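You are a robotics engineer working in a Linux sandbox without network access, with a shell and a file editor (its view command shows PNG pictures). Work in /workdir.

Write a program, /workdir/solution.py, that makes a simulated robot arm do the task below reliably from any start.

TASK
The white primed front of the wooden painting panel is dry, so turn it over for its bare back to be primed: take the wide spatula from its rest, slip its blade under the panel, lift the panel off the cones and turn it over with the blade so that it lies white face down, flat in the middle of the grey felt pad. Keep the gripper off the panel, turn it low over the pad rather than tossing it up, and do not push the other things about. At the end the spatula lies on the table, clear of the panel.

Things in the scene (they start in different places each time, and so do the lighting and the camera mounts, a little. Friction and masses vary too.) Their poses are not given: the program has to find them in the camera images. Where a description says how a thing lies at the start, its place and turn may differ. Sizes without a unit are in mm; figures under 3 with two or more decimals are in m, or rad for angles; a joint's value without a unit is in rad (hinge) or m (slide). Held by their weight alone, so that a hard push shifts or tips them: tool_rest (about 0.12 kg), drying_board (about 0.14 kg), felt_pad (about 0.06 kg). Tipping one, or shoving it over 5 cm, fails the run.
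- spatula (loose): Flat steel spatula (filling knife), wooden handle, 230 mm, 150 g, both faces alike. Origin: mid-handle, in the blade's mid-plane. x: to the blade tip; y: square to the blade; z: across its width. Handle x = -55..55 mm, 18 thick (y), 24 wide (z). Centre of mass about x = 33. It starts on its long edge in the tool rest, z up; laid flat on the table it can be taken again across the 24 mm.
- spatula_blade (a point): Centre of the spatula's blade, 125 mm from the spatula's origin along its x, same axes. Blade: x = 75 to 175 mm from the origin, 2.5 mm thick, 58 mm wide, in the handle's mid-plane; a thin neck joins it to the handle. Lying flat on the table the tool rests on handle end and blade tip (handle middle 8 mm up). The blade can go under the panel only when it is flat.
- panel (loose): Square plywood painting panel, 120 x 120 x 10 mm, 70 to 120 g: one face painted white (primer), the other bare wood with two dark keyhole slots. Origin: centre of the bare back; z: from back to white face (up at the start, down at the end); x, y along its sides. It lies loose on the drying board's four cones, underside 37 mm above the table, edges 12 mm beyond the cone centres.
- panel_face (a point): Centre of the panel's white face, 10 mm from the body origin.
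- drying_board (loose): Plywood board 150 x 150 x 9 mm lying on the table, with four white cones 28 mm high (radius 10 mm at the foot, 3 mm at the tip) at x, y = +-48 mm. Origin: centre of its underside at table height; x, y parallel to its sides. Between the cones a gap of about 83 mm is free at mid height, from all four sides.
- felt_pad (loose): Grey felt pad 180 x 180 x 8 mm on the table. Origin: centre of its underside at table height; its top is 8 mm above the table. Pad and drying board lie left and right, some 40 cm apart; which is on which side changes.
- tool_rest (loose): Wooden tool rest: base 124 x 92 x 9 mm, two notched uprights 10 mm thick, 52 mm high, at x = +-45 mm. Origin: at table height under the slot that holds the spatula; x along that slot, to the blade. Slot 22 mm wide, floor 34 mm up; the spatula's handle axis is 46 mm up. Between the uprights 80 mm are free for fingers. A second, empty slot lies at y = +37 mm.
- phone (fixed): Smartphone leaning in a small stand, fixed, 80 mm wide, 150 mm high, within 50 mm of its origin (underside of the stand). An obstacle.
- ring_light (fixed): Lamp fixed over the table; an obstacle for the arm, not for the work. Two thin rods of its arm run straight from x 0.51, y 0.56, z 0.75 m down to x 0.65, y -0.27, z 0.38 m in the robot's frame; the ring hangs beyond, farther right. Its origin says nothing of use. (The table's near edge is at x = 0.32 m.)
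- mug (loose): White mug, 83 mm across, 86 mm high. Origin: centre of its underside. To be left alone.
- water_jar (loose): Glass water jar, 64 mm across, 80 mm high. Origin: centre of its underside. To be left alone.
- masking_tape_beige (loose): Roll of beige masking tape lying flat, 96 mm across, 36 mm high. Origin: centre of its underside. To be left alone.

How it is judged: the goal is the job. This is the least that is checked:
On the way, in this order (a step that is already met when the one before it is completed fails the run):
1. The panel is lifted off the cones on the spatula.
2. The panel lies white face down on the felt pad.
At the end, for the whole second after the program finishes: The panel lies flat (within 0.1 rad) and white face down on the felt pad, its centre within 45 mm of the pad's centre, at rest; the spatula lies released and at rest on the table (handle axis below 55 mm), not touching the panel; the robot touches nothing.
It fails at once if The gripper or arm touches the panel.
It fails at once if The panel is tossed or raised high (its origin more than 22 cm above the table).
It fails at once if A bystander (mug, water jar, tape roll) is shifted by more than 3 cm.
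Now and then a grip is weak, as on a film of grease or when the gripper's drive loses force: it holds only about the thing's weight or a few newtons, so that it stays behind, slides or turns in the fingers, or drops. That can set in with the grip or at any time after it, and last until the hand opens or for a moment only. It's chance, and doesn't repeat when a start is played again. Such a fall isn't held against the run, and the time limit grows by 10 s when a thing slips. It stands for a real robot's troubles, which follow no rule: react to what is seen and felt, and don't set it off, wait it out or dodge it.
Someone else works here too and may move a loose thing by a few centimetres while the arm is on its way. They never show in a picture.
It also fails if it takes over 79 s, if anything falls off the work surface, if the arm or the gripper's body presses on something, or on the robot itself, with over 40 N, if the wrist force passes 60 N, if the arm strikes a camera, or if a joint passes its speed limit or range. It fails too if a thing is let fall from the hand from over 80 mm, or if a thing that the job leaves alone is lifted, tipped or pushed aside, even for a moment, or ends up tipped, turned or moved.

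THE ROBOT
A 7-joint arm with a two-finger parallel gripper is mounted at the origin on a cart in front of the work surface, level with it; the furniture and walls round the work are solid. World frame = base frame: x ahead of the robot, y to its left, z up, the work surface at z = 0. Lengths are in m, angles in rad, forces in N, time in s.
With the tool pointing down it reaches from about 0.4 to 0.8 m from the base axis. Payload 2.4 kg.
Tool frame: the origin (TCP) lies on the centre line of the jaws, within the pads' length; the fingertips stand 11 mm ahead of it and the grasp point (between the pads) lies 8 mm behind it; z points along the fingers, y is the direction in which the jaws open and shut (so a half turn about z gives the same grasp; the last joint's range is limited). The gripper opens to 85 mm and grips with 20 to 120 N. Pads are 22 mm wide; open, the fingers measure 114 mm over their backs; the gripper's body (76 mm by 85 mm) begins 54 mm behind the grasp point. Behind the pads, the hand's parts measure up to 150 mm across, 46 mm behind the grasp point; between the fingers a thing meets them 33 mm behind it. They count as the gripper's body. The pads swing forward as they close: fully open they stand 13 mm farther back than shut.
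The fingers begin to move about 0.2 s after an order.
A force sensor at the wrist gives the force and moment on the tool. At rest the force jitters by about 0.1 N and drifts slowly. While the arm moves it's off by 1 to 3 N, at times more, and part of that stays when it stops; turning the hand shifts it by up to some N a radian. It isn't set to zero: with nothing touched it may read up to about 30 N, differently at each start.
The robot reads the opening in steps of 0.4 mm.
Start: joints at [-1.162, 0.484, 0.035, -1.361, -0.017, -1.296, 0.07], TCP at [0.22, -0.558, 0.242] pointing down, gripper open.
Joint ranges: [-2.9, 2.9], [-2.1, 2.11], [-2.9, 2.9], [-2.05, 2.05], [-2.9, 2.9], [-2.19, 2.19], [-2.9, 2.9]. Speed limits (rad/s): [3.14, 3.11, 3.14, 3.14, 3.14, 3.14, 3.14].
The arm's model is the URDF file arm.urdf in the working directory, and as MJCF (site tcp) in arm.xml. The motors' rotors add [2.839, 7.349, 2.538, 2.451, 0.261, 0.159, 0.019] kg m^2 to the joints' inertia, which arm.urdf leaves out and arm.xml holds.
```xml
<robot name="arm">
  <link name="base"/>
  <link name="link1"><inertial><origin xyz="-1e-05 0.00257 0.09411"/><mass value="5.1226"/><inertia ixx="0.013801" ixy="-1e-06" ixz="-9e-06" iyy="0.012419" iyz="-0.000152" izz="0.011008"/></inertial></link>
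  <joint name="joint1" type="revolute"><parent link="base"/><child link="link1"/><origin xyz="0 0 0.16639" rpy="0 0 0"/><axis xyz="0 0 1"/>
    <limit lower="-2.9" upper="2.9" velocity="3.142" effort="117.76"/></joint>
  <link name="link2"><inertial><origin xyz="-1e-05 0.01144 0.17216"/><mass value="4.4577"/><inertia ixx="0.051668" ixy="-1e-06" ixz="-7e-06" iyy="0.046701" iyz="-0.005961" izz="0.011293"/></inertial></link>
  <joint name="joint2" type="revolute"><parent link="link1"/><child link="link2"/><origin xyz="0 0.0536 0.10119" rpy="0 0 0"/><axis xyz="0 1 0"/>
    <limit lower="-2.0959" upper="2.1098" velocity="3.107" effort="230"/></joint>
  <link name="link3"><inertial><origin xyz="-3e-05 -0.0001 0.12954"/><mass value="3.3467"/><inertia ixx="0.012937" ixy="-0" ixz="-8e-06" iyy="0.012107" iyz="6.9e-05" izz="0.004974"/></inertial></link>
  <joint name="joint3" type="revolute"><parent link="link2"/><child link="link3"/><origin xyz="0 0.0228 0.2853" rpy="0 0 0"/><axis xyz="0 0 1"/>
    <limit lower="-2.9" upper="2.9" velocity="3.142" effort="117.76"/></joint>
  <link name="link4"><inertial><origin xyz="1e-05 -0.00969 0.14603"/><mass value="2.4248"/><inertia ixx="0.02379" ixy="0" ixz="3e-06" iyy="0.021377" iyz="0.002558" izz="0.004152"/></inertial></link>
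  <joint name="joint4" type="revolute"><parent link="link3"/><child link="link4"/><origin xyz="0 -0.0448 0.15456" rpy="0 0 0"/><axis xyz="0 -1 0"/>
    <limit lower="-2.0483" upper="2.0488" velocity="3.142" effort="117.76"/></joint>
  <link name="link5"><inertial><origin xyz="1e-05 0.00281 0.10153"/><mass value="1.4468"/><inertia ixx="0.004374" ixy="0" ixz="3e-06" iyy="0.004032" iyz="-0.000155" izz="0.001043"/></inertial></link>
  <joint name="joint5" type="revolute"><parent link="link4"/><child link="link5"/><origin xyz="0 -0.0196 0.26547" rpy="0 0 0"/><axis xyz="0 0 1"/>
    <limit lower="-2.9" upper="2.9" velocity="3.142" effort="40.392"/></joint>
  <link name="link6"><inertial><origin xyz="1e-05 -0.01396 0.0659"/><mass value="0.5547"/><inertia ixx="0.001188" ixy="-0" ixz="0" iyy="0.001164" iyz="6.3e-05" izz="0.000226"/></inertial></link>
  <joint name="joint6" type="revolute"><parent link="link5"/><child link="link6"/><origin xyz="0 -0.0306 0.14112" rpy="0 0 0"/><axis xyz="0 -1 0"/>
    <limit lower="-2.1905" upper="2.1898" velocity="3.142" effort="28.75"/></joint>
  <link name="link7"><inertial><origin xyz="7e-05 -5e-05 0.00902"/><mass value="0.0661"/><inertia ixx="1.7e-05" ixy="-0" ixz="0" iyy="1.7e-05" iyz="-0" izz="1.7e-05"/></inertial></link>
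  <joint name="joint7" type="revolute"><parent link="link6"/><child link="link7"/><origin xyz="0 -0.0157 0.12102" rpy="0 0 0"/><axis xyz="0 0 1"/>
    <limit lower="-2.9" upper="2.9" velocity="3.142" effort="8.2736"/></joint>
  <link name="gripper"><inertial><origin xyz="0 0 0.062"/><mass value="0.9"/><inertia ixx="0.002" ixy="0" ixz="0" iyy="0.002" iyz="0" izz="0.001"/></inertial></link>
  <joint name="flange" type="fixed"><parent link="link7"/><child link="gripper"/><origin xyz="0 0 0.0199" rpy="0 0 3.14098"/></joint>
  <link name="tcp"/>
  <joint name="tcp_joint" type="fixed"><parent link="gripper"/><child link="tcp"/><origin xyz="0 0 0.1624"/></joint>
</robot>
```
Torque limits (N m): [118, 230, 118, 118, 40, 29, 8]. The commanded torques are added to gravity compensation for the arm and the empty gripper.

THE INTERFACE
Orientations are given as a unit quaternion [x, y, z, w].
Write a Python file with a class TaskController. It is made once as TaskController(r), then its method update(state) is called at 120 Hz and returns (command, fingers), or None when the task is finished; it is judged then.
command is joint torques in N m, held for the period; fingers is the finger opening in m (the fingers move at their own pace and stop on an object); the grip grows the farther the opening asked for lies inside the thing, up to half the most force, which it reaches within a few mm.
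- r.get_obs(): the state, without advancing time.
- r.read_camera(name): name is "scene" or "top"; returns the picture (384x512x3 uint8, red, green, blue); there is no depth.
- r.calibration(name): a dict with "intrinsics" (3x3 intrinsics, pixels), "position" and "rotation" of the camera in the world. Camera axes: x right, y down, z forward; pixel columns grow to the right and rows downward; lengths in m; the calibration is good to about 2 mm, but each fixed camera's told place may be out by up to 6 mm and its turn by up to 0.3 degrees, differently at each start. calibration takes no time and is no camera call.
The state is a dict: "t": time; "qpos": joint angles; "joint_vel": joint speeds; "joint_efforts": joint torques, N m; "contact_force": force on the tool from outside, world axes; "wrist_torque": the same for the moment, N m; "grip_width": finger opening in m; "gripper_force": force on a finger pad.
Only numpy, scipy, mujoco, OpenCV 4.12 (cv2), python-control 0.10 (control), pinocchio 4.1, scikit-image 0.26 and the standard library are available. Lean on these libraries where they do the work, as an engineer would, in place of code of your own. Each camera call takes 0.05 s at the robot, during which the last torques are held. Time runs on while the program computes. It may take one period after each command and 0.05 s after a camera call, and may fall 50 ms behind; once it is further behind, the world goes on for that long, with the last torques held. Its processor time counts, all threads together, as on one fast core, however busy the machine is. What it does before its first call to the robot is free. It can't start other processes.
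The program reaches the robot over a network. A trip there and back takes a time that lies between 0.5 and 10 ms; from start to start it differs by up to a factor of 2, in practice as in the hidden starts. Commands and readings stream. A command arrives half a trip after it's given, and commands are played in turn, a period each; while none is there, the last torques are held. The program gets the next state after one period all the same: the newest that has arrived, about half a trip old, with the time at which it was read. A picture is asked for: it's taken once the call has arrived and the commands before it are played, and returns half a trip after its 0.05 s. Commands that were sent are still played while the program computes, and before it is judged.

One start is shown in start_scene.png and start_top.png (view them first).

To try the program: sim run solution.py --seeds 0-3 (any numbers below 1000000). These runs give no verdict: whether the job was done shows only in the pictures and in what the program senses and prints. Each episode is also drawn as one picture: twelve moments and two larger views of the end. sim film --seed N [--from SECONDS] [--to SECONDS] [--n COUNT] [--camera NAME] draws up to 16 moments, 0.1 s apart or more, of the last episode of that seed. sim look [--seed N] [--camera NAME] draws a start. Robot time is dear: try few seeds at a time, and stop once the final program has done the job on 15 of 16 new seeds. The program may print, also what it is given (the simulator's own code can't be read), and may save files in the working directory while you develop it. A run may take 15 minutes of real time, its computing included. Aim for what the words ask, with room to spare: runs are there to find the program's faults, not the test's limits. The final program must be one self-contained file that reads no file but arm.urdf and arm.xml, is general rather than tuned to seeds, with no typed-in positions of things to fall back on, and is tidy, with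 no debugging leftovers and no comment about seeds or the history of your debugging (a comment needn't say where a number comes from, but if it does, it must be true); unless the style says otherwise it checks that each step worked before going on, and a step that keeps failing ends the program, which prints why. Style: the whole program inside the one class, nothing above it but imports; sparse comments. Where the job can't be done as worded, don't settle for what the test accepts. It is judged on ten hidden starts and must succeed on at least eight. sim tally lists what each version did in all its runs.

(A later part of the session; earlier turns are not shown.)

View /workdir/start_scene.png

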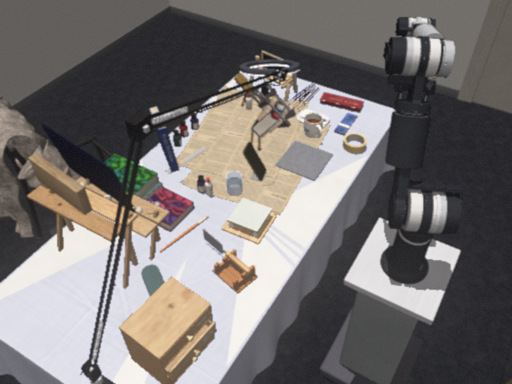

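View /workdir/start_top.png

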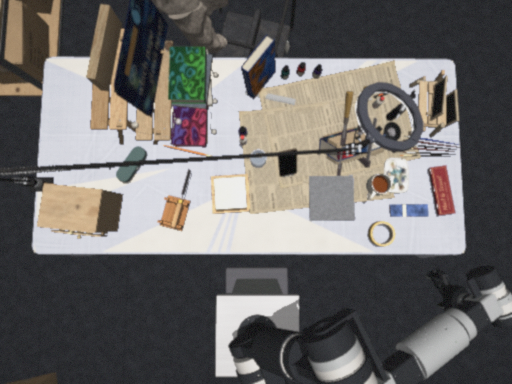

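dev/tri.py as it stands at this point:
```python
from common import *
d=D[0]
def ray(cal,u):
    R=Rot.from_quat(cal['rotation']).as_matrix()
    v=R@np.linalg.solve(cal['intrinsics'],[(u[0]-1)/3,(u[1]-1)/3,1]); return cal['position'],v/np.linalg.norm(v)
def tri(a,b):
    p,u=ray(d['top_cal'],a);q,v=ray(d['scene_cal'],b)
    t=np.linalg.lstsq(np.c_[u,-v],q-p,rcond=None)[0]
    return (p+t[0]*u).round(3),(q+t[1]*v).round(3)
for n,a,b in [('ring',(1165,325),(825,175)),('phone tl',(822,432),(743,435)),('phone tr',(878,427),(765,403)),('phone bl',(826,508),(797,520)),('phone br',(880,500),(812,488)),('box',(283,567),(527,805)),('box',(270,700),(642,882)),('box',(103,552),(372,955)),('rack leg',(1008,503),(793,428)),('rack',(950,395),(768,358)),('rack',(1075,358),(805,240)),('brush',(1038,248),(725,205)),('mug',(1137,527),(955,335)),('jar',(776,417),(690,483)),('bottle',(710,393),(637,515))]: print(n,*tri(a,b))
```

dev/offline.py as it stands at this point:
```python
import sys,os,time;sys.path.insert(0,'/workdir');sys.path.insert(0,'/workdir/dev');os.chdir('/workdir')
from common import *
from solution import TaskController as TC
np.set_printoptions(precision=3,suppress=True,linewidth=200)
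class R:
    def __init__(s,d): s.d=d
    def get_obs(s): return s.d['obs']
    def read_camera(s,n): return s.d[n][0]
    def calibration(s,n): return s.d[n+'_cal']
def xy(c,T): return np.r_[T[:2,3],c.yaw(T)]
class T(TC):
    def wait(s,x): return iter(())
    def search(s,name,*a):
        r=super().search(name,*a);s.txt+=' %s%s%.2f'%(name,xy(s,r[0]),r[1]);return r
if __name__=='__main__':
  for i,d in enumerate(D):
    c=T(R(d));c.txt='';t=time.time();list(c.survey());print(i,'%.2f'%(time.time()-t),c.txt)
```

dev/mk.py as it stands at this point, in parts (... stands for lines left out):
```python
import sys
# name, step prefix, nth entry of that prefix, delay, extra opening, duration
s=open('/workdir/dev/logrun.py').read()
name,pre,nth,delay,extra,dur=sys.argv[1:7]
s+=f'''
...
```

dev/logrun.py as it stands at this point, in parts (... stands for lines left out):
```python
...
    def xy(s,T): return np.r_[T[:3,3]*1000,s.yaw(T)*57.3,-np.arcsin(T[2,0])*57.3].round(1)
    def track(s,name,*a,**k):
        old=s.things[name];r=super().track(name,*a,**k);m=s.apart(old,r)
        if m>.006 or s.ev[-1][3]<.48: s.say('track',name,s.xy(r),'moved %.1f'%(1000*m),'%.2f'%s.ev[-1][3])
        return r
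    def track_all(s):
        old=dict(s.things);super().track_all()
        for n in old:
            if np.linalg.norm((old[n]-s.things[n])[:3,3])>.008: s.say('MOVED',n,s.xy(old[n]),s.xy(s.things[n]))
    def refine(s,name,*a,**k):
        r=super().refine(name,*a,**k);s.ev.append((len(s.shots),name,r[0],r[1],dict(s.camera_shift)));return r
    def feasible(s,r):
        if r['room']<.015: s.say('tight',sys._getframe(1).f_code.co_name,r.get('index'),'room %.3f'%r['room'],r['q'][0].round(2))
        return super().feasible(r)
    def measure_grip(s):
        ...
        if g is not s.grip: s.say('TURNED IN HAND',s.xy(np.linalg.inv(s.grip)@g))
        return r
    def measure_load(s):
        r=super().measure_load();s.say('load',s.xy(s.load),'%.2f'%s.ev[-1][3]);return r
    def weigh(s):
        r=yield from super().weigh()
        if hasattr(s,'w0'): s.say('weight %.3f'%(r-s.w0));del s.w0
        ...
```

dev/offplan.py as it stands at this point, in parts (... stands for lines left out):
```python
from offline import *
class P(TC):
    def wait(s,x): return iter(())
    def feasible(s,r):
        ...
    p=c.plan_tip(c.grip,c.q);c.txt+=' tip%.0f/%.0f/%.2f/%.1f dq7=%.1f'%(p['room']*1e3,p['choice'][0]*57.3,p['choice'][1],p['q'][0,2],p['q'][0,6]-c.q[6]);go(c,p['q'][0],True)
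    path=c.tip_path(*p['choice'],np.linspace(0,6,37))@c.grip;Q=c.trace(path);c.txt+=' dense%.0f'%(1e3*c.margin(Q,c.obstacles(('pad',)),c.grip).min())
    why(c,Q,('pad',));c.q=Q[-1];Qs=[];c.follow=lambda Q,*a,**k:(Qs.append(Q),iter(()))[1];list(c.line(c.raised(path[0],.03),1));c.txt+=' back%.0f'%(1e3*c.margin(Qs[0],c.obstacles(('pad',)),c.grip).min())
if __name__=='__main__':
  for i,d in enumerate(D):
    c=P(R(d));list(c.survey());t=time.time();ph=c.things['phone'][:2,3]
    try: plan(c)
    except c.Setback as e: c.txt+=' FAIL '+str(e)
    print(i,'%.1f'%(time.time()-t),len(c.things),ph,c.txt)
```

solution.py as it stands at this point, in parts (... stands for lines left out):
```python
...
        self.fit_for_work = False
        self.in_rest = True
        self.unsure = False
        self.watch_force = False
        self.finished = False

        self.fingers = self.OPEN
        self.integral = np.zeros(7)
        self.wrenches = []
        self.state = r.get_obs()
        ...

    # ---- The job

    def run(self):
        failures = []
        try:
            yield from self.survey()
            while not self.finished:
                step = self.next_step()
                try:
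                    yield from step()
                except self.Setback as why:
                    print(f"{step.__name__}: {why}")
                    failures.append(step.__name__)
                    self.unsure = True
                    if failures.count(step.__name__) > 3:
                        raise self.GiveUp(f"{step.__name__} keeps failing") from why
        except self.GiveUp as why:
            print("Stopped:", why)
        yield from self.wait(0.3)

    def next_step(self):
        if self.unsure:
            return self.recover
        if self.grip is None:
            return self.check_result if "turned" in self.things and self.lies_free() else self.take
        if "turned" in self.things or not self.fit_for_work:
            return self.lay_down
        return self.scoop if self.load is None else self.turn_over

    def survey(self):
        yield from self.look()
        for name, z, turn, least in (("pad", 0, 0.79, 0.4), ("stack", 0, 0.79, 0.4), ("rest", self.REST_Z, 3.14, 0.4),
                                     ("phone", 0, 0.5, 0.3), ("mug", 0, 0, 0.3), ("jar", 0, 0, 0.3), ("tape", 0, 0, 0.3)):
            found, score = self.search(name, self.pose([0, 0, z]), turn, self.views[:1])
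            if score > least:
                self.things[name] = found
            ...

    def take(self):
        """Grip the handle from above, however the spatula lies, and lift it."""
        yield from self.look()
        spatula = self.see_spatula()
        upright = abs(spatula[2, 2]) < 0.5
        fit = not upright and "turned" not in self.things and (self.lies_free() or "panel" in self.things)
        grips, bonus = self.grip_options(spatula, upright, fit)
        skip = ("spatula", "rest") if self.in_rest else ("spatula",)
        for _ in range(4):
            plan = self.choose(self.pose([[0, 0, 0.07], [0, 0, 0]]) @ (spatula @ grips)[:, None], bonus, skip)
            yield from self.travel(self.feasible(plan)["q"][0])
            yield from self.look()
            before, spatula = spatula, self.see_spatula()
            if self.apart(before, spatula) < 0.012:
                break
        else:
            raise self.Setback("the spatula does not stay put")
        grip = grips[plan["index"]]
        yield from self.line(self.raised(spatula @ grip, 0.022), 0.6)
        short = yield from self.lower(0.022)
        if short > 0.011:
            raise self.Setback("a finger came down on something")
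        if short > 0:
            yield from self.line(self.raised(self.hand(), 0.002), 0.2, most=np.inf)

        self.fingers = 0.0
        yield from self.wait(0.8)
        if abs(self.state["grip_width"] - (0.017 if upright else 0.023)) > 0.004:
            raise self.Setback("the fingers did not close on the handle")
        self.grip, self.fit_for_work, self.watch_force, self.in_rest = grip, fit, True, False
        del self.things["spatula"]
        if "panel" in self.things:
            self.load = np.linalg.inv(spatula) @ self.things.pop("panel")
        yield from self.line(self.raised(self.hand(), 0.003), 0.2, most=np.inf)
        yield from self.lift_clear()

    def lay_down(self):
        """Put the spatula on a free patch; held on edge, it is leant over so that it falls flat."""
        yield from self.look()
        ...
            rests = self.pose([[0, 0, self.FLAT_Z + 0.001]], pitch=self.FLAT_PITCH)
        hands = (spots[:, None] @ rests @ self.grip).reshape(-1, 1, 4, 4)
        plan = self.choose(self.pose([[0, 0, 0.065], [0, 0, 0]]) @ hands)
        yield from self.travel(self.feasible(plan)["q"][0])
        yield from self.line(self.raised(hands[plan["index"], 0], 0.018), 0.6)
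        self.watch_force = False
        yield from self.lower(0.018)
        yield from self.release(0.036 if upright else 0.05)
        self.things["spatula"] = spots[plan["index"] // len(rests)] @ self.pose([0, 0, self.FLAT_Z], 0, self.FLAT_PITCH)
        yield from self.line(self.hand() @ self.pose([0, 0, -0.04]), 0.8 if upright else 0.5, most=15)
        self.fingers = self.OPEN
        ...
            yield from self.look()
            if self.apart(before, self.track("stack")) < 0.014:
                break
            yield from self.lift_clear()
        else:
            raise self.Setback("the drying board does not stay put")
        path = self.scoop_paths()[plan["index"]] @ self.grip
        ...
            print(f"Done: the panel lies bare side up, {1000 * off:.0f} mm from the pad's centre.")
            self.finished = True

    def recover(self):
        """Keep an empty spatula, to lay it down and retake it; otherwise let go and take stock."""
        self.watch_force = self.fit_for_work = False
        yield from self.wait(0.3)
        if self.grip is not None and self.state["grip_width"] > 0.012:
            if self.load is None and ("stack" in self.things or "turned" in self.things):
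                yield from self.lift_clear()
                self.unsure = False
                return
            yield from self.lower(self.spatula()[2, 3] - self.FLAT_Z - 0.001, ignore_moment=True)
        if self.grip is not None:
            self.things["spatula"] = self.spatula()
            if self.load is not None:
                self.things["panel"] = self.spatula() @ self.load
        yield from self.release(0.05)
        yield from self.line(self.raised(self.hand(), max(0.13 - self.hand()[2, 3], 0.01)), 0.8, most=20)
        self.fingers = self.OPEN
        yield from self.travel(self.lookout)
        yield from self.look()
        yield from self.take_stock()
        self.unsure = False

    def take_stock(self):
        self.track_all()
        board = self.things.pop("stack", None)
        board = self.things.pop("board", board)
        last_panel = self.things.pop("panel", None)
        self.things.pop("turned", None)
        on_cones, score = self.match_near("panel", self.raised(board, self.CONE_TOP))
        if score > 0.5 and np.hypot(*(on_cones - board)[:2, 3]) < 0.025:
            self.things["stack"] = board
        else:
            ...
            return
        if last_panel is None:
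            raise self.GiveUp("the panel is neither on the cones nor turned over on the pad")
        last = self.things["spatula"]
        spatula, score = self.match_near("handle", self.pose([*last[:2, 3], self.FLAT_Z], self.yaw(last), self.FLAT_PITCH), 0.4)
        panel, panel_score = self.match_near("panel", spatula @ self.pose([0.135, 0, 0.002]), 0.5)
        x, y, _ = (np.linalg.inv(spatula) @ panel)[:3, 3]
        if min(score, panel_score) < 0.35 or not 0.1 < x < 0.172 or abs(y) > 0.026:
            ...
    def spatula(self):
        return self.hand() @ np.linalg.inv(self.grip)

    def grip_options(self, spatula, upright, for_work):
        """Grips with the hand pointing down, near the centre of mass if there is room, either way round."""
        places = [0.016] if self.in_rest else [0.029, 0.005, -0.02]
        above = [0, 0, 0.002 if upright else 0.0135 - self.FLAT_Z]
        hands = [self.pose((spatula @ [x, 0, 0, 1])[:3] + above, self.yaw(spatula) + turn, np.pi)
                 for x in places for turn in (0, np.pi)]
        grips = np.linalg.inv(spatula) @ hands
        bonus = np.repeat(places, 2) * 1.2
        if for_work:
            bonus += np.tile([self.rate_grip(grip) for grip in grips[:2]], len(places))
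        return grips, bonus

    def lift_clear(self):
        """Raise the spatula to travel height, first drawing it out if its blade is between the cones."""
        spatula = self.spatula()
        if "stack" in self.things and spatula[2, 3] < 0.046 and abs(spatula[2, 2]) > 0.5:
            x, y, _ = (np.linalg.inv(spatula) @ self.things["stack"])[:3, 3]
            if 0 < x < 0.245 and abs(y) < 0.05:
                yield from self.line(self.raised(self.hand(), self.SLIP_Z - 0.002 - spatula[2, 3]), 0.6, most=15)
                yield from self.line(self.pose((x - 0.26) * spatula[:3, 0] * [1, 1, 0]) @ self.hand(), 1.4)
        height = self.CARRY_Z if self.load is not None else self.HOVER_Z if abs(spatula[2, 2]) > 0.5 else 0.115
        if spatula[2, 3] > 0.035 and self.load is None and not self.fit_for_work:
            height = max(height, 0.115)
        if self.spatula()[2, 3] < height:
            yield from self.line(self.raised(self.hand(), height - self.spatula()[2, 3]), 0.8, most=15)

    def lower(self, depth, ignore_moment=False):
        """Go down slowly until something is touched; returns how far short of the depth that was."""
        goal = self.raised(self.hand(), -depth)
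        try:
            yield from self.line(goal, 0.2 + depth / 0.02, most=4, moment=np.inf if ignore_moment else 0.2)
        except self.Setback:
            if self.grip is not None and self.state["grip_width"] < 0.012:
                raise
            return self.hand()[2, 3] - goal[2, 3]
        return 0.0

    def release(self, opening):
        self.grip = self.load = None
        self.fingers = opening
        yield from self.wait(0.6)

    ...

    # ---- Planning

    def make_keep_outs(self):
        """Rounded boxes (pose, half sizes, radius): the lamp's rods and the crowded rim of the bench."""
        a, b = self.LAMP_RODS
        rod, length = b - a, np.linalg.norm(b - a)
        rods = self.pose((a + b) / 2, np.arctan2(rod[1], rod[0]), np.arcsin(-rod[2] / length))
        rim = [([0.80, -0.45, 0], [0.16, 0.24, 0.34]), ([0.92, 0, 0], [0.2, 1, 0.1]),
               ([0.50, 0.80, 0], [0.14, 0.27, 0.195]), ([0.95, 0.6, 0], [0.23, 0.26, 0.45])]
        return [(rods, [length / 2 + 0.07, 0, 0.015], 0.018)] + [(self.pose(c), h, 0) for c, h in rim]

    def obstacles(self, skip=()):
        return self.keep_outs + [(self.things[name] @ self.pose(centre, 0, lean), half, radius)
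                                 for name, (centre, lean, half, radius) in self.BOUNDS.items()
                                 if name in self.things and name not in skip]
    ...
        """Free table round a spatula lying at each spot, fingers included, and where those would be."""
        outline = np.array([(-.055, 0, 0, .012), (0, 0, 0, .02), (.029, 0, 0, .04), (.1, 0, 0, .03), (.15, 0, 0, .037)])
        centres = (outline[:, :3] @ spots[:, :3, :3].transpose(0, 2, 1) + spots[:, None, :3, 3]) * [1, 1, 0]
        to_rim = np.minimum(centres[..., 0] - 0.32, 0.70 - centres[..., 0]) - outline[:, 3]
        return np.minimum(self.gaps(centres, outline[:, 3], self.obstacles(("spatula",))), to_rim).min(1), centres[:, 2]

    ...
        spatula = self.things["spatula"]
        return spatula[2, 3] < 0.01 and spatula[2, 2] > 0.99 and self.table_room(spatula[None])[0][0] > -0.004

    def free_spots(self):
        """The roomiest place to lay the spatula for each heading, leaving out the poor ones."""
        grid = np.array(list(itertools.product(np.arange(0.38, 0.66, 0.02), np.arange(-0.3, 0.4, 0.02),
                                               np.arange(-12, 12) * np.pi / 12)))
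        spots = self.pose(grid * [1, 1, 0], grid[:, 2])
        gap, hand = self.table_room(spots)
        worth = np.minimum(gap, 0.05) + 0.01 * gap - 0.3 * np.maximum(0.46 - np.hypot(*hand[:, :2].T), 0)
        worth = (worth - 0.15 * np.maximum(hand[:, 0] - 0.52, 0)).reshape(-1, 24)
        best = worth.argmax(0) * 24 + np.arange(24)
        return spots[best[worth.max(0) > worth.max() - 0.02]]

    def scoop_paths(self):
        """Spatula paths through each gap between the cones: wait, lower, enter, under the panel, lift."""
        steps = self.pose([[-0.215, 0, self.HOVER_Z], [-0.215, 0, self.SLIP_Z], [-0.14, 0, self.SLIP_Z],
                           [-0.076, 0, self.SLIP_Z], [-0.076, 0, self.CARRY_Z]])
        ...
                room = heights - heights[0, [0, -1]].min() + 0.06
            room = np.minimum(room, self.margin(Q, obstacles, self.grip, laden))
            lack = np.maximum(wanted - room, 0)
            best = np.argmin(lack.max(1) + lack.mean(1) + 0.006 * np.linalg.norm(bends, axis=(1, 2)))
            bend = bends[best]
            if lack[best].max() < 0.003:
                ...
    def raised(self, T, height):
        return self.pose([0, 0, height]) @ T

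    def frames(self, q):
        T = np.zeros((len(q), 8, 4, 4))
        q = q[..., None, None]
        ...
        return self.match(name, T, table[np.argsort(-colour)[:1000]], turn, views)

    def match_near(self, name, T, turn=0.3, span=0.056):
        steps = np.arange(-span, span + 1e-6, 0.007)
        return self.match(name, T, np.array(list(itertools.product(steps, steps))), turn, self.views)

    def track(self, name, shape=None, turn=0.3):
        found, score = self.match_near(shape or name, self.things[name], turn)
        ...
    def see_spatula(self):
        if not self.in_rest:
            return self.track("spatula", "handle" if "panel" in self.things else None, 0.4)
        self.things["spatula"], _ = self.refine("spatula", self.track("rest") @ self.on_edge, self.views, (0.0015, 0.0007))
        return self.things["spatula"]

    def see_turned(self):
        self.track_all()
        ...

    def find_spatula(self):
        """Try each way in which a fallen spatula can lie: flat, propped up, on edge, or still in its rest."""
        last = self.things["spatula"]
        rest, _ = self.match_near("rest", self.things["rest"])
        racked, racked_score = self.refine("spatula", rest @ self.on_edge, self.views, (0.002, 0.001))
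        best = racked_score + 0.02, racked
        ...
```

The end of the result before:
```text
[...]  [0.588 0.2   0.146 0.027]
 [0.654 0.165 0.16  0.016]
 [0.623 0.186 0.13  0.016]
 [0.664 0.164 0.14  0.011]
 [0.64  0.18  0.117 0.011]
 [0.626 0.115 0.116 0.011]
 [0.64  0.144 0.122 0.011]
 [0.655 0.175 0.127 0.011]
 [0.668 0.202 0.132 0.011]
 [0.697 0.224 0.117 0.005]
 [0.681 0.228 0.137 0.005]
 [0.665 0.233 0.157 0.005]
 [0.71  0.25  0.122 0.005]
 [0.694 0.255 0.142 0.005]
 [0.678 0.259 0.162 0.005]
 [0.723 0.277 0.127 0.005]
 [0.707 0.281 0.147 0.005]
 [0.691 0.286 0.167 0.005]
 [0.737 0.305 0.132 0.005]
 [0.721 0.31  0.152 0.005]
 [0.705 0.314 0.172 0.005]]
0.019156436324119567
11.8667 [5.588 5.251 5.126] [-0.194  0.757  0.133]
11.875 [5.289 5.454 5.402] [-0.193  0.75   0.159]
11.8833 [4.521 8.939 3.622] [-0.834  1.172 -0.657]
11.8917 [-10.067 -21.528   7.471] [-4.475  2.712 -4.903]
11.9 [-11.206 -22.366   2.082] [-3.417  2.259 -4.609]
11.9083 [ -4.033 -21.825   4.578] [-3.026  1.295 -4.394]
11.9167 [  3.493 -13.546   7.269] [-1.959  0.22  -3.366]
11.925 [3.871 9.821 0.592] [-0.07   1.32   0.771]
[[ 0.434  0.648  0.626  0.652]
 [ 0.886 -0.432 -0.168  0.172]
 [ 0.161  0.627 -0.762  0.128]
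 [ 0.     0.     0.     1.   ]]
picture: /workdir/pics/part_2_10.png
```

```bash
cd /workdir/dev; cat >> tri.py <<'E'
print()
for n,a,b in [('ledge',(487,408),(517,612)),('ledge2',(437,408),(452,680)),('ledge',(382,408),(452,680)),('ledgeL',(240,380),(95,558)),('leg',(340,418),(385,838)),('leg',(445,415),(467,752)),('case',(400,430),(460,770)),('brush',(635,455),(635,628)),('brush',(472,422),(495,728)),('book',(598,422),(592,597)),('book',(492,420),(525,660))]: print(n,*tri(a,b))
def on(u,z):
    p,v=ray(d['top_cal'],u);return (p+v*(z-p[2])/v[2]).round(3)
print(on((487,408),.17),on((335,525),.03),on((418,450),.03),on((360,537),.03),on((1008,503),0),on((1090,470),0),on((1008,503),.15))
E
python tri.py | tail -13
```

```text

ledge [0.72  0.321 0.152] [0.727 0.325 0.154]
ledge2 [0.733 0.397 0.098] [0.758 0.409 0.107]
ledge [0.721 0.439 0.161] [0.721 0.44  0.161]
ledgeL [0.715 0.516 0.324] [0.884 0.649 0.437]
leg [ 0.744  0.556 -0.   ] [0.748 0.558 0.002]
leg [ 0.746  0.42  -0.003] [ 0.749  0.421 -0.002]
case [0.719 0.464 0.036] [0.717 0.463 0.035]
brush [0.688 0.17  0.002] [0.692 0.172 0.003]
brush [0.734 0.381 0.007] [0.737 0.383 0.008]
book [0.718 0.206 0.074] [0.721 0.208 0.075]
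book [0.72  0.333 0.087] [0.72  0.334 0.088]
[0.716 0.316 0.17 ] [0.6   0.549 0.03 ] [0.694 0.444 0.03 ] [0.584 0.517 0.03 ] [ 0.616 -0.317  0.   ] [ 0.657 -0.426  0.   ] [ 0.599 -0.28   0.15 ]
```

```bash
cd /workdir/dev; cat >> tri.py <<'E'
print()
for a in[(1008,503),(1092,472),(985,462),(1095,430)]:
  for b in[(793,428),(770,410),(880,352),(893,322),(790,390),(850,290)]:
    p,q=tri(a,b)
    if np.linalg.norm(p-q)<.02: print(a,b,p,q)
t=cv2.resize(np.mean(d['top'],0).astype(np.uint8)[100:190,290:410],None,fx=8,fy=8,interpolation=cv2.INTER_CUBIC);s=cv2.resize(np.mean(d['scene'],0).astype(np.uint8)[55:145,220:340],None,fx=8,fy=8,interpolation=cv2.INTER_CUBIC)
save('z0',np.hstack([t,s]))
E
python tri.py | tail -8
```

View /workdir/pics/z0.png

```text
book [0.718 0.206 0.074] [0.721 0.208 0.075]
book [0.72  0.333 0.087] [0.72  0.334 0.088]
[0.716 0.316 0.17 ] [0.6   0.549 0.03 ] [0.694 0.444 0.03 ] [0.584 0.517 0.03 ] [ 0.616 -0.317  0.   ] [ 0.657 -0.426  0.   ] [ 0.599 -0.28   0.15 ]

(1008, 503) (880, 352) [ 0.597 -0.278  0.16 ] [ 0.605 -0.274  0.16 ]
(1008, 503) (893, 322) [ 0.591 -0.263  0.22 ] [ 0.585 -0.266  0.22 ]
(1092, 472) (893, 322) [ 0.637 -0.388  0.123] [ 0.644 -0.385  0.122]
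(985, 462) (850, 290) [ 0.627 -0.227  0.276] [ 0.627 -0.227  0.276]
```

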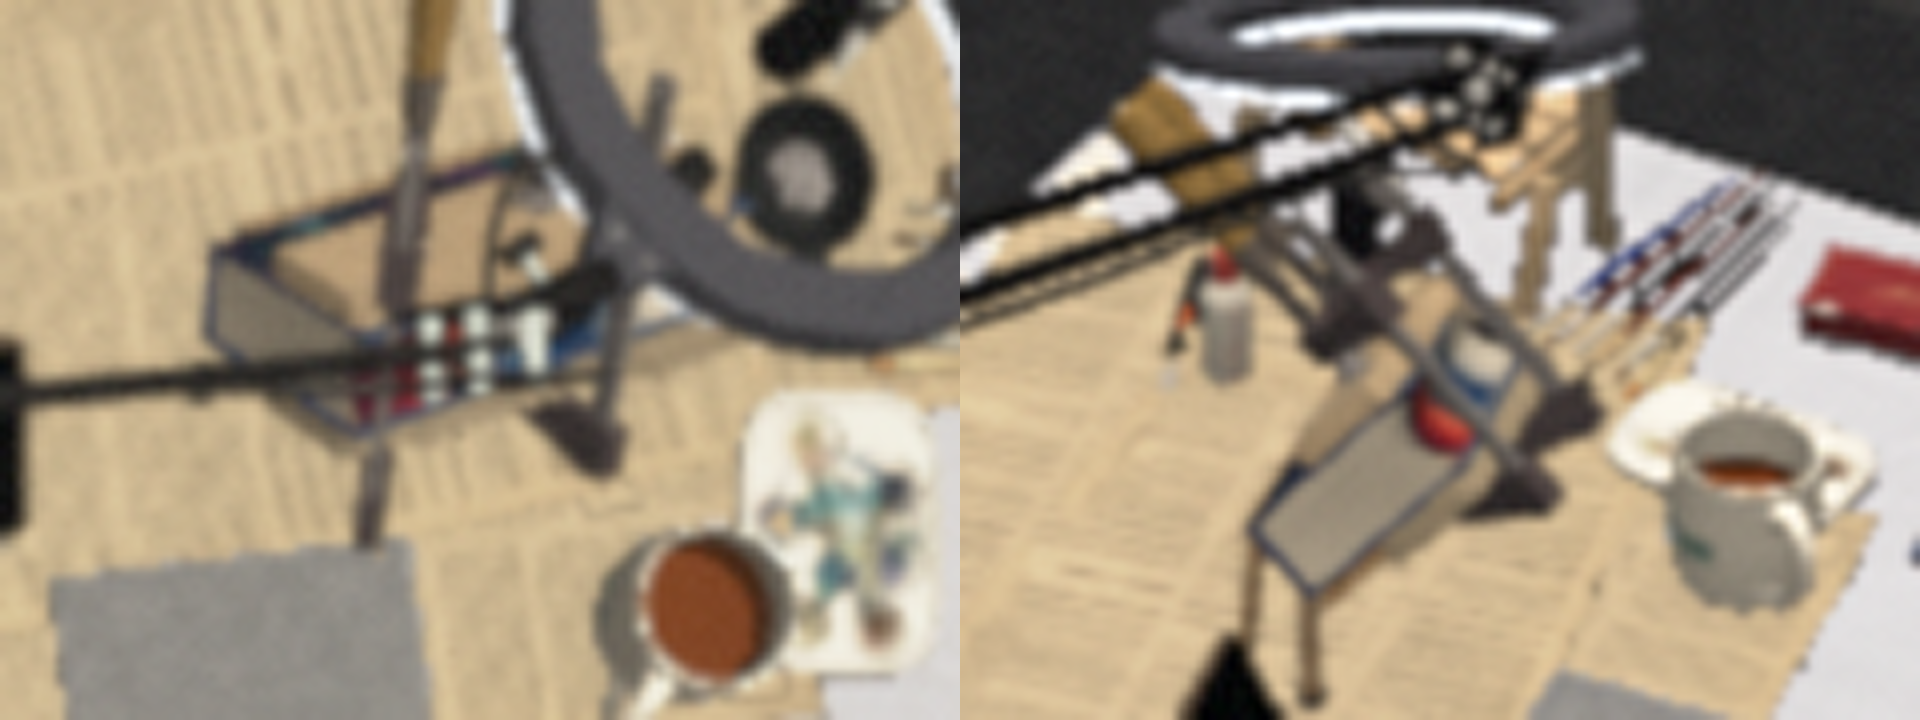

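```bash
cd /workdir; python - <<'E'
s=open('solution.py').read()
def rep(a,b):
    global s
    assert s.count(a)==1,a
    s=s.replace(a,b)
def block(a,b,new):
    global s
    i=s.index(a);j=s.index(b,i);s=s[:i]+new+s[j:]
block("    def make_keep_outs","    def obstacles",'''    def make_keep_outs(self):
        """Rounded boxes (pose, half sizes, radius) for the lamp's rods and the fixed furniture round the work."""
        a, b = self.LAMP_RODS
        rod, length = b - a, np.linalg.norm(b - a)
        rods = self.pose((a + b) / 2, np.arctan2(rod[1], rod[0]), np.arcsin(-rod[2] / length))
        rim = np.array([[(0.70, -1, -1), (1.2, 1, 0.11)], [(0.69, 0.27, -1), (1.2, 1, 0.4)],
                        [(0.36, 0.53, -1), (0.64, 1, 0.195)], [(0.635, -0.7, -1), (1.2, -0.21, 0.34)],
                        [(0.595, -0.292, 0.145), (0.7, -0.262, 0.18)]])
        return [(rods, [length / 2 + 0.07, 0, 0.015], 0.018)] + [(self.pose((lo + hi) / 2), (hi - lo) / 2, 0) for lo, hi in rim]

''')
block("    def free_spots","    def scoop_paths",'''    def free_spots(self):
        """For each heading the roomiest place between pad and board to lay the spatula, leaving out poor ones."""
        sides = [self.things[name][1, 3] for name in ("pad", "stack", "board") if name in self.things]
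        grid = np.array(list(itertools.product(np.arange(0.38, 0.64, 0.015), np.arange(min(sides), max(sides), 0.015),
                                               np.arange(-12, 12) * np.pi / 12)))
        spots = self.pose(grid * [1, 1, 0], grid[:, 2])
        gap, hand = self.table_room(spots)
        worth = np.minimum(gap, 0.05) + 0.01 * gap - 0.3 * np.maximum(0.45 - np.hypot(*hand[:, :2].T), 0)
        worth = (worth - 0.3 * np.maximum(hand[:, 0] - 0.52, 0)).reshape(-1, 24)
        best = worth.argmax(0) * 24 + np.arange(24)
        return spots[best[worth.max(0) > worth.max() - 0.015]]

''')
rep("0.70 - centres[..., 0]","0.68 - centres[..., 0]")
rep("0.006 * np.linalg.norm(bends","0.012 * np.linalg.norm(bends")
block("    def run(self)","    def next_step",'''    def run(self):
        failures = []
        try:
            yield from self.survey()
            for _ in range(30):
                step = self.next_step()
                try:
                    yield from step()
                except self.Setback as why:
                    print(f"{step.__name__}: {why}")
                    failures.append(step.__name__)
                    self.unsure = True
                    if failures.count(step.__name__) > 3:
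                        raise self.GiveUp(f"{step.__name__} keeps failing") from why
                if self.finished:
                    break
            else:
                raise self.GiveUp("the steps make no headway")
        except self.GiveUp as why:
            print("Stopped:", why)
        yield from self.wait(0.3)

''')
rep('''        yield from self.line(self.raised(spatula @ grip, 0.022), 0.6)
        short = yield from self.lower(0.022)
''','''        yield from self.line(self.raised(spatula @ grip, 0.022), 0.6)
        short = yield from self.lower(0.022, 0.022)
''')
rep("self.raised(self.hand(), 0.002), 0.2, most=np.inf)","self.raised(self.hand(), 0.004), 0.3, most=np.inf)")
rep('''        self.grip, self.fit_for_work, self.watch_force, self.in_rest = grip, fit, True, False
''','''        self.grip, self.fit_for_work, self.watch_force = grip, fit, True
''')
rep('''        yield from self.lift_clear()

    def lay_down''','''        yield from self.lift_clear()

    def lay_down''')
rep('''        yield from self.look()
        self.measure_grip()
        self.track_all()
        spots''','''        self.watch_force = False
        yield from self.look()
        self.measure_grip()
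        self.track_all()
        spots''')
rep('''        yield from self.travel(self.feasible(plan)["q"][0])
        yield from self.line(self.raised(hands[plan["index"], 0], 0.018), 0.6)
        self.watch_force = False
        yield from self.lower(0.018)
        yield from self.release(0.036 if upright else 0.05)
        self.things["spatula"] = spots[plan["index"] // len(rests)] @ self.pose([0, 0, self.FLAT_Z], 0, self.FLAT_PITCH)
''','''        self.in_rest = False
        yield from self.travel(self.feasible(plan)["q"][0])
        yield from self.lower(0.065)
        yield from self.release(0.036 if upright else 0.05)
        self.things["spatula"] = self.lying(spots[plan["index"] // len(rests)])
''')
block("    def recover(self)","    def take_stock",'''    def recover(self):
        """Put the spatula down, where it is if that is safe; unless that goes cleanly, stand back and take stock."""
        self.watch_force = self.fit_for_work = False
        yield from self.wait(0.05)
        clean = False
        if self.grip is not None:
            spatula = self.spatula()
            below = self.things["rest"] @ self.on_edge if self.in_rest else self.lying(spatula)
            if self.state["grip_width"] > 0.012:
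                empty = self.load is None and ("stack" in self.things or "turned" in self.things)
                free = self.in_rest or abs(spatula[2, 2]) > 0.95 and self.table_room(below[None])[0][0] > 0
                if empty and not free:
                    yield from self.lift_clear()
                    self.unsure = False
                    return
                short = yield from self.lower(spatula[2, 3] - below[2, 3] - 0.001, moment=np.inf)
                clean = empty and short < 0.012
            self.things["spatula"] = below
            if self.load is not None:
                self.things["panel"] = below @ self.load
        yield from self.release(0.05)
        yield from self.line(self.raised(self.hand(), max(0.12 - self.hand()[2, 3], 0.01)), 0.7, most=20)
        self.fingers = self.OPEN
        if not clean:
            yield from self.travel(self.lookout)
            yield from self.look()
            yield from self.take_stock()
        self.unsure = False

''')
rep('''        last = self.things["spatula"]
        spatula, score = self.match_near("handle", self.pose([*last[:2, 3], self.FLAT_Z], self.yaw(last), self.FLAT_PITCH), 0.4)
''','''        spatula, score = self.match_near("handle", self.things["spatula"], 0.4, 0.084)
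''')
block("    def grip_options","    def lift_clear",'''    def grip_options(self, spatula, upright, for_work):
        """Grips with the hand pointing down, either way round; deep and near the centre of mass if there is room."""
        places = [(0.016, 0)] if self.in_rest else list(itertools.product((0.029, 0.005, -0.02), (0, 0.007)))
        above = 0.002 if upright else 0.0135 - self.FLAT_Z
        hands = [self.pose((spatula @ [x, 0, 0, 1])[:3] + [0, 0, above + z], self.yaw(spatula) + turn, np.pi)
                 for x, z in places for turn in (0, np.pi)]
        grips = np.linalg.inv(spatula) @ hands
        bonus = np.repeat(np.dot(places, [1.2, -4]), 2)
        if for_work:
            bonus += np.tile([self.rate_grip(grip) for grip in grips[:2]], len(places))
        return grips, bonus

''')
block("    def lift_clear","    def release",'''    def lift_clear(self):
        """Raise the spatula to travel height, first drawing it out if its blade is between the cones."""
        spatula = self.spatula()
        flat = abs(spatula[2, 2]) > 0.5
        if flat and "stack" in self.things and spatula[2, 3] < 0.046:
            x, y, _ = (np.linalg.inv(spatula) @ self.things["stack"])[:3, 3]
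            if 0 < x < 0.245 and abs(y) < 0.05:
                yield from self.line(self.raised(self.hand(), self.SLIP_Z - 0.002 - spatula[2, 3]), 0.6, most=15)
                yield from self.line(self.pose((x - 0.26) * spatula[:3, 0] * [1, 1, 0]) @ self.hand(), 1.4)
        height = self.HOVER_Z if flat and (self.fit_for_work or spatula[2, 3] < 0.035) else 0.115
        rise = (height if self.load is None else self.CARRY_Z) - self.spatula()[2, 3]
        if rise > 0:
            yield from self.line(self.raised(self.hand(), rise), 0.8, most=15)

    def lower(self, depth, slow=0.016, moment=0.2):
        """Go down, the last stretch slowly, until something is touched; returns how far short of the depth that was."""
        goal = self.raised(self.hand(), -depth)
        try:
            if depth > slow:
                yield from self.line(self.raised(goal, slow), 0.6, most=8)
            yield from self.line(goal, 0.2 + min(abs(depth), slow) / 0.02, most=4, moment=moment)
        except self.Setback:
            if self.grip is not None and self.state["grip_width"] < 0.012:
                raise
            return self.hand()[2, 3] - goal[2, 3]
        return 0.0

''')
rep('''    def frames(self, q):''','''    def lying(self, T):
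        return self.pose([*T[:2, 3], self.FLAT_Z], self.yaw(T), self.FLAT_PITCH)

    def frames(self, q):''')
rep('''        steps = np.arange(-span, span + 1e-6, 0.007)
        return self.match(name, T, np.array(list(itertools.product(steps, steps))), turn, self.views)
''','''        """Like match, but the thing is taken to have moved only if that fits clearly better."""
        steps = np.arange(-span, span + 1e-6, 0.007)
        moved = self.match(name, T, np.array(list(itertools.product(steps, steps))), turn, self.views)
        stayed = self.refine(name, T, self.views, (0.002, 0.001))
        return moved if moved[1] > stayed[1] + 0.012 else stayed
''')
rep('''        self.things["spatula"], _ = self.refine("spatula", self.track("rest") @ self.on_edge, self.views, (0.0015, 0.0007))
        return self.things["spatula"]
''','''        found, score = self.refine("spatula", self.track("rest") @ self.on_edge, self.views, (0.0015, 0.0007))
        if score < 0.38:
            raise self.Setback("the spatula is not seen in its rest")
        self.things["spatula"] = found
        return found
''')
open('solution.py','w').write(s)
s=open('dev/logrun.py').read()
s=s.replace('''if m>.006 or s.ev[-1][3]<.48: s.say('track',name,s.xy(r),'moved %.1f'%(1000*m),'%.2f'%s.ev[-1][3])''','''if m>.012 or s.sc<.46: s.say('track',name,s.xy(r),'moved %.1f'%(1000*m),'%.2f'%s.sc)''').replace(">.008: s.say('MOVED'",">.013: s.say('MOVED'").replace("'%.2f'%s.ev[-1][3]);return r\n    def weigh","'%.2f'%s.sc);return r\n    def weigh").replace("r['room']<.015","r['room']<.012")
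s+='''    def match_near(s,*a,**k):
        r=super().match_near(*a,**k);s.sc=r[1];return r
    def see_turned(s):
        r=super().see_turned()
        if s.sc<.58: s.say('turned score %.2f'%s.sc)
        return r
    def see_spatula(s):
        r=super().see_spatula()
        if s.in_rest and s.ev[-1][3]<.5: s.say('racked score %.2f'%s.ev[-1][3])
        return r
'''
open('dev/logrun.py','w').write(s)
s=open('dev/offplan.py').read().replace("'k4']","'k4','k5']")
s=s.replace('''if __name__=='__main__':
  for i,d in enumerate(D):
    c=P(R(d));list(c.survey());t=time.time();ph=c.things['phone'][:2,3]
    try: plan(c)
    except c.Setback as e: c.txt+=' FAIL '+str(e)
    print(i,'%.1f'%(time.time()-t),len(c.things),ph,c.txt)''','''if __name__=='__main__':
  rng=np.random.default_rng(1);n=int(sys.argv[1])
  for i,d in enumerate(D):
    c=P(R(d));list(c.survey());th=dict(c.things)
    for k in range(n):
      c=P(R(d));c.things=dict(th)
      if k:
        for nm in('pad','stack','rest'): c.things[nm]=c.pose([*rng.uniform(-.025,.025,2),0])@th[nm]@c.pose(yaw=rng.uniform(-.2,.2))
        c.things['spatula']=c.things['rest']@c.on_edge
      try: plan(c)
      except c.Setback as e: c.txt+=' FAIL '+str(e)
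      if n==1 or 'FAIL' in c.txt or re.search(r'[a-zAB:]-\\d',c.txt): print(i,k,xy(c,c.things['pad']),xy(c,c.things.get('board',th['stack'])),c.txt)''').replace("from offline import *","from offline import *\nimport re")
open('dev/offplan.py','w').write(s)
E
cd dev; OMP_NUM_THREADS=1 python offplan.py 1 | cut -d']' -f3- & OMP_NUM_THREADS=1 python offplan.py 8 > off8.txt; wait; cat off8.txt
```

```text
  A90 ro:42 lay33(31) ro:40 B52/1 ro:34 scoop14/4/-0.5 ro:15 tip20/261/1.15/0.9 dq7=4.1 ro:9 dense15 back14
  A78 ro:49 lay33(39) ro:53 B55/1 ro:43 scoop28/9/0.0 ro:37 tip65/86/1.15/-0.5 dq7=-3.4 ro:24 dense64 back58
  A10 ro:10 lay33(44) ro:10 B55/1 ro:56 scoop30/9/-0.5 ro:51 tip45/104/1.15/0.0 dq7=-3.0 ro:21 dense45 back64
  A81 ro:50 lay33(38) ro:38 B47/1 ro:38 scoop14/9/-0.5 ro:46 tip32/111/1.15/0.0 dq7=-3.0 ro:20 dense32 back12
  A77 ro:38 lay33(28) ro:54 B47/1 ro:54 scoop31/9/-0.5 ro:47 tip42/97/1.15/-0.5 dq7=-3.3 ro:24 dense38 back43
  A20 ro:20 lay33(43) ro:20 B55/1 ro:50 scoop14/3/0.0 ro:49 tip41/257/1.15/0.0 dq7=3.4 ro:20 dense33 back27
  A90 ro:56 lay33(17) ro:3 B50/1 ro:42 scoop47/9/-0.9 ro:49 tip24/98/1.15/0.5 dq7=-2.2 ro:20 dense24 back10
  A69 ro:53 lay33(38) ro:36 B48/1 ro:51 scoop34/0/-1.3 ro:41 tip37/268/1.15/0.0 dq7=2.0 ro:20 dense31 back34
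  A48 ro:48 lay33(40) ro:48 B55/0 ro:57 scoop45/9/0.0 ro:57 tip53/91/1.15/0.0 dq7=3.2 ro:24 dense53 back47
  A83 ro:50 lay33(33) ro:41 B52/0 ro:46 scoop14/9/0.0 ro:48 tip22/80/1.15/0.0 dq7=3.1 ro:18 dense19 back48
  A64 ro:48 lay33(27) ro:40 B15/0 ro:38 scoop37/3/0.0 ro:42 tip49/259/1.15/0.0 dq7=-3.2 ro:24 dense49 back46
  A66 ro:39 lay33(37) ro:38 B50/1 ro:57 scoop16/3/-0.5 ro:35 tip40/274/1.15/-0.5 dq7=3.0 ro:20 dense40 back40
  A41 ro:58 lay33(55) ro:38 B55/1 ro:55 scoop74/3/-0.5 ro:53 tip41/269/1.15/-0.5 dq7=3.3 ro:24 dense37 back36
  A55 ro:40 lay33(43) ro:32 B55/0 ro:57 scoop51/3/0.0 ro:46 tip50/257/1.15/0.0 dq7=-2.9 ro:24 dense49 back52
  A55 ro:40 lay33(52) ro:42 B30/1 ro:20 scoop23/3/-0.5 ro:34 tip34/267/1.15/0.0 dq7=3.4 ro:24 dense33 back35
  A78 ro:49 lay33(38) ro:40 B21/1 ro:52 scoop8/4/0.0[phone k1 s15] ro:30 tip12/270/1.15/0.9 dq7=3.7 ro:6 dense12 back22
  A56 ro:41 lay33(40) ro:42 B21/1 ro:26 scoop16/3/0.0 ro:42 tip38/258/1.15/0.5 dq7=3.7 ro:19 dense27 back24
  A60 ro:43 lay33(43) ro:55 B38/1 ro:38 scoop14/3/0.0 ro:38 tip50/57/1.15/-0.5 dq7=-0.6 ro:24 dense49 back53
  A22 ro:22 lay33(46) ro:22 B46/0 ro:21 scoop35/10/0.0 ro:38 tip5/275/1.15/0.9 dq7=-0.0 ro:5 dense5[rods k20 s10] back12
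  A50 ro:60 lay33(38) ro:40 B51/1 ro:55 scoop46/3/-0.5 ro:48 tip21/271/1.15/0.0 dq7=3.3 ro:20 dense20 back24
  A46 ro:41 lay33(55) ro:46 B55/1 ro:55 scoop48/9/-0.5 ro:59 tip64/102/1.15/0.0 dq7=-3.0 ro:24 dense64 back41
  A29 ro:29 lay33(38) ro:29 B49/1 ro:56 scoop56/9/-0.9 ro:44 tip68/100/1.15/-0.5 dq7=-2.7 ro:20 dense68 back47
  A60 ro:60 lay33(37) ro:47 B55/1 ro:56 scoop56/3/-0.5 ro:44 tip32/258/1.15/0.9 dq7=3.8 ro:7 dense32 back30
  A43 ro:43 lay33(39) ro:39 B55/0 ro:57 scoop31/3/0.0 ro:47 tip50/260/1.15/0.0 dq7=-3.0 ro:24 dense49 back49
0 3 [ 0.507 -0.266  0.205] [0.521 0.117 0.345]  A90 ro:42 lay33(31) ro:44 B34/1 ro:43 scoop-13/4/-0.5[phone k1 s15] ro:2 tip20/267/1.15/0.5 dq7=3.9 ro:1 dense15 back18
0 6 [ 0.523 -0.253  0.206] [0.514 0.134 0.226]  A86 ro:54 lay33(33) ro:38 B45/1 ro:56 scoop13/4/-0.5 ro:21 tip20/267/1.15/0.9 dq7=4.1 ro:-1 dense17 back20
2 1 [0.433 0.249 0.162] [ 0.49  -0.16   0.087]  A-5 ro:2 lay33(41) ro:2 B55/1 ro:56 scoop23/9/-0.5 ro:51 tip44/99/1.15/-0.5 dq7=-3.2 ro:19 dense42 back67
2 5 [0.458 0.274 0.257] [ 0.49  -0.156  0.233]  A-16 ro:2 lay33(43) ro:2 B50/1 ro:56 scoop36/9/-0.5 ro:42 tip55/105/1.15/0.0 dq7=-2.8 ro:20 dense55 back61
2 6 [0.445 0.271 0.201] [ 0.493 -0.151 -0.137]  A-11 ro:2 lay33(50) ro:2 B55/1 ro:56 scoop47/9/-0.5 ro:51 tip70/102/1.15/-0.5 dq7=-3.4 ro:19 dense69 back77
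6 7 [0.519 0.097 0.198] [ 0.457 -0.269  0.04 ]  A90 ro:42 lay33(19) ro:38 B46/0 ro:44 scoop14/9/-0.5 ro:49 tip15/101/1.15/0.5 dq7=3.5 ro:6 dense15 back-0
9 6 [0.569 0.193 0.261] [ 0.507 -0.222 -0.406]  A81 ro:41 lay33(38) ro:39 B49/1 ro:55 scoop-8/9/-0.5[phone k2 s16] ro:17 tip37/75/1.15/-0.5 dq7=-3.2 ro:20 dense35 back39
9 7 [ 0.548  0.147 -0.028] [ 0.515 -0.239 -0.341]  A77 ro:55 lay33(33) ro:42 B36/0 ro:49 scoop-4/9/0.0[phone k2 s15] ro:11 tip32/73/1.15/0.0 dq7=3.1 ro:20 dense29 back54
15 1 [ 0.513 -0.232  0.323] [0.508 0.168 0.35 ]  A89 ro:40 lay33(35) ro:45 B25/1 ro:52 scoop-0/4/0.0[phone k1 s15] ro:17 tip32/259/1.15/0.9 dq7=4.0 ro:6 dense21 back18
15 4 [ 0.526 -0.276  0.302] [0.502 0.153 0.413]  A88 ro:49 lay33(40) ro:36 B34/1 ro:20 scoop-11/4/0.0[phone k1 s15] ro:8 tip8/272/1.15/0.5 dq7=3.6 ro:-7 dense4[rods k19 s10] back9
16 5 [ 0.504 -0.202  0.48 ] [0.466 0.209 0.157]  A31 ro:31 lay33(40) ro:31 B27/1 ro:25 scoop14/3/0.0 ro:44 tip14/28/1.15/-0.9 dq7=-0.4 ro:24 dense11[rods k33 s8] back-17
16 7 [ 0.5   -0.202  0.358] [0.461 0.194 0.023]  A69 ro:50 lay33(34) ro:38 B31/1 ro:23 scoop14/3/-0.5 ro:42 tip17/36/1.15/-0.5 dq7=-0.1 ro:24 dense16 back-7
18 1 [ 0.556 -0.256 -0.283] [0.572 0.109 0.254]  A38 ro:38 lay33(51) ro:38 B55/1 ro:13 scoop-7/0/-1.3 ro:2 tip15/269/0.92/1.3 dq7=3.3 ro:2 dense11[rest k4 s22] back5
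18 5 [ 0.557 -0.285 -0.352] [0.558 0.114 0.141]  A-1 ro:2 lay33(41) ro:2 B45/0 ro:26 scoop4/11/0.0[rest k1 s21] ro:21 tip-5/265/1.15/0.9 dq7=0.4 ro:2 dense-10[rods k18 s10] back-9
18 7 [ 0.546 -0.254 -0.203] [0.57  0.112 0.289]  A44 ro:40 lay33(50) ro:43 B47/1 ro:19 scoop-8/0/-1.3 ro:2 tip2/273/1.15/0.9 dq7=3.0 ro:15 dense2[rods k20 s10] back7
19 1 [ 0.507 -0.202  0.214] [ 0.532  0.209 -0.254]  A41 ro:56 lay33(30) ro:47 B48/1 ro:55 scoop45/3/-0.5 ro:42 tip23/42/1.15/-0.5 dq7=-0.5 ro:24 dense22 back-2
```

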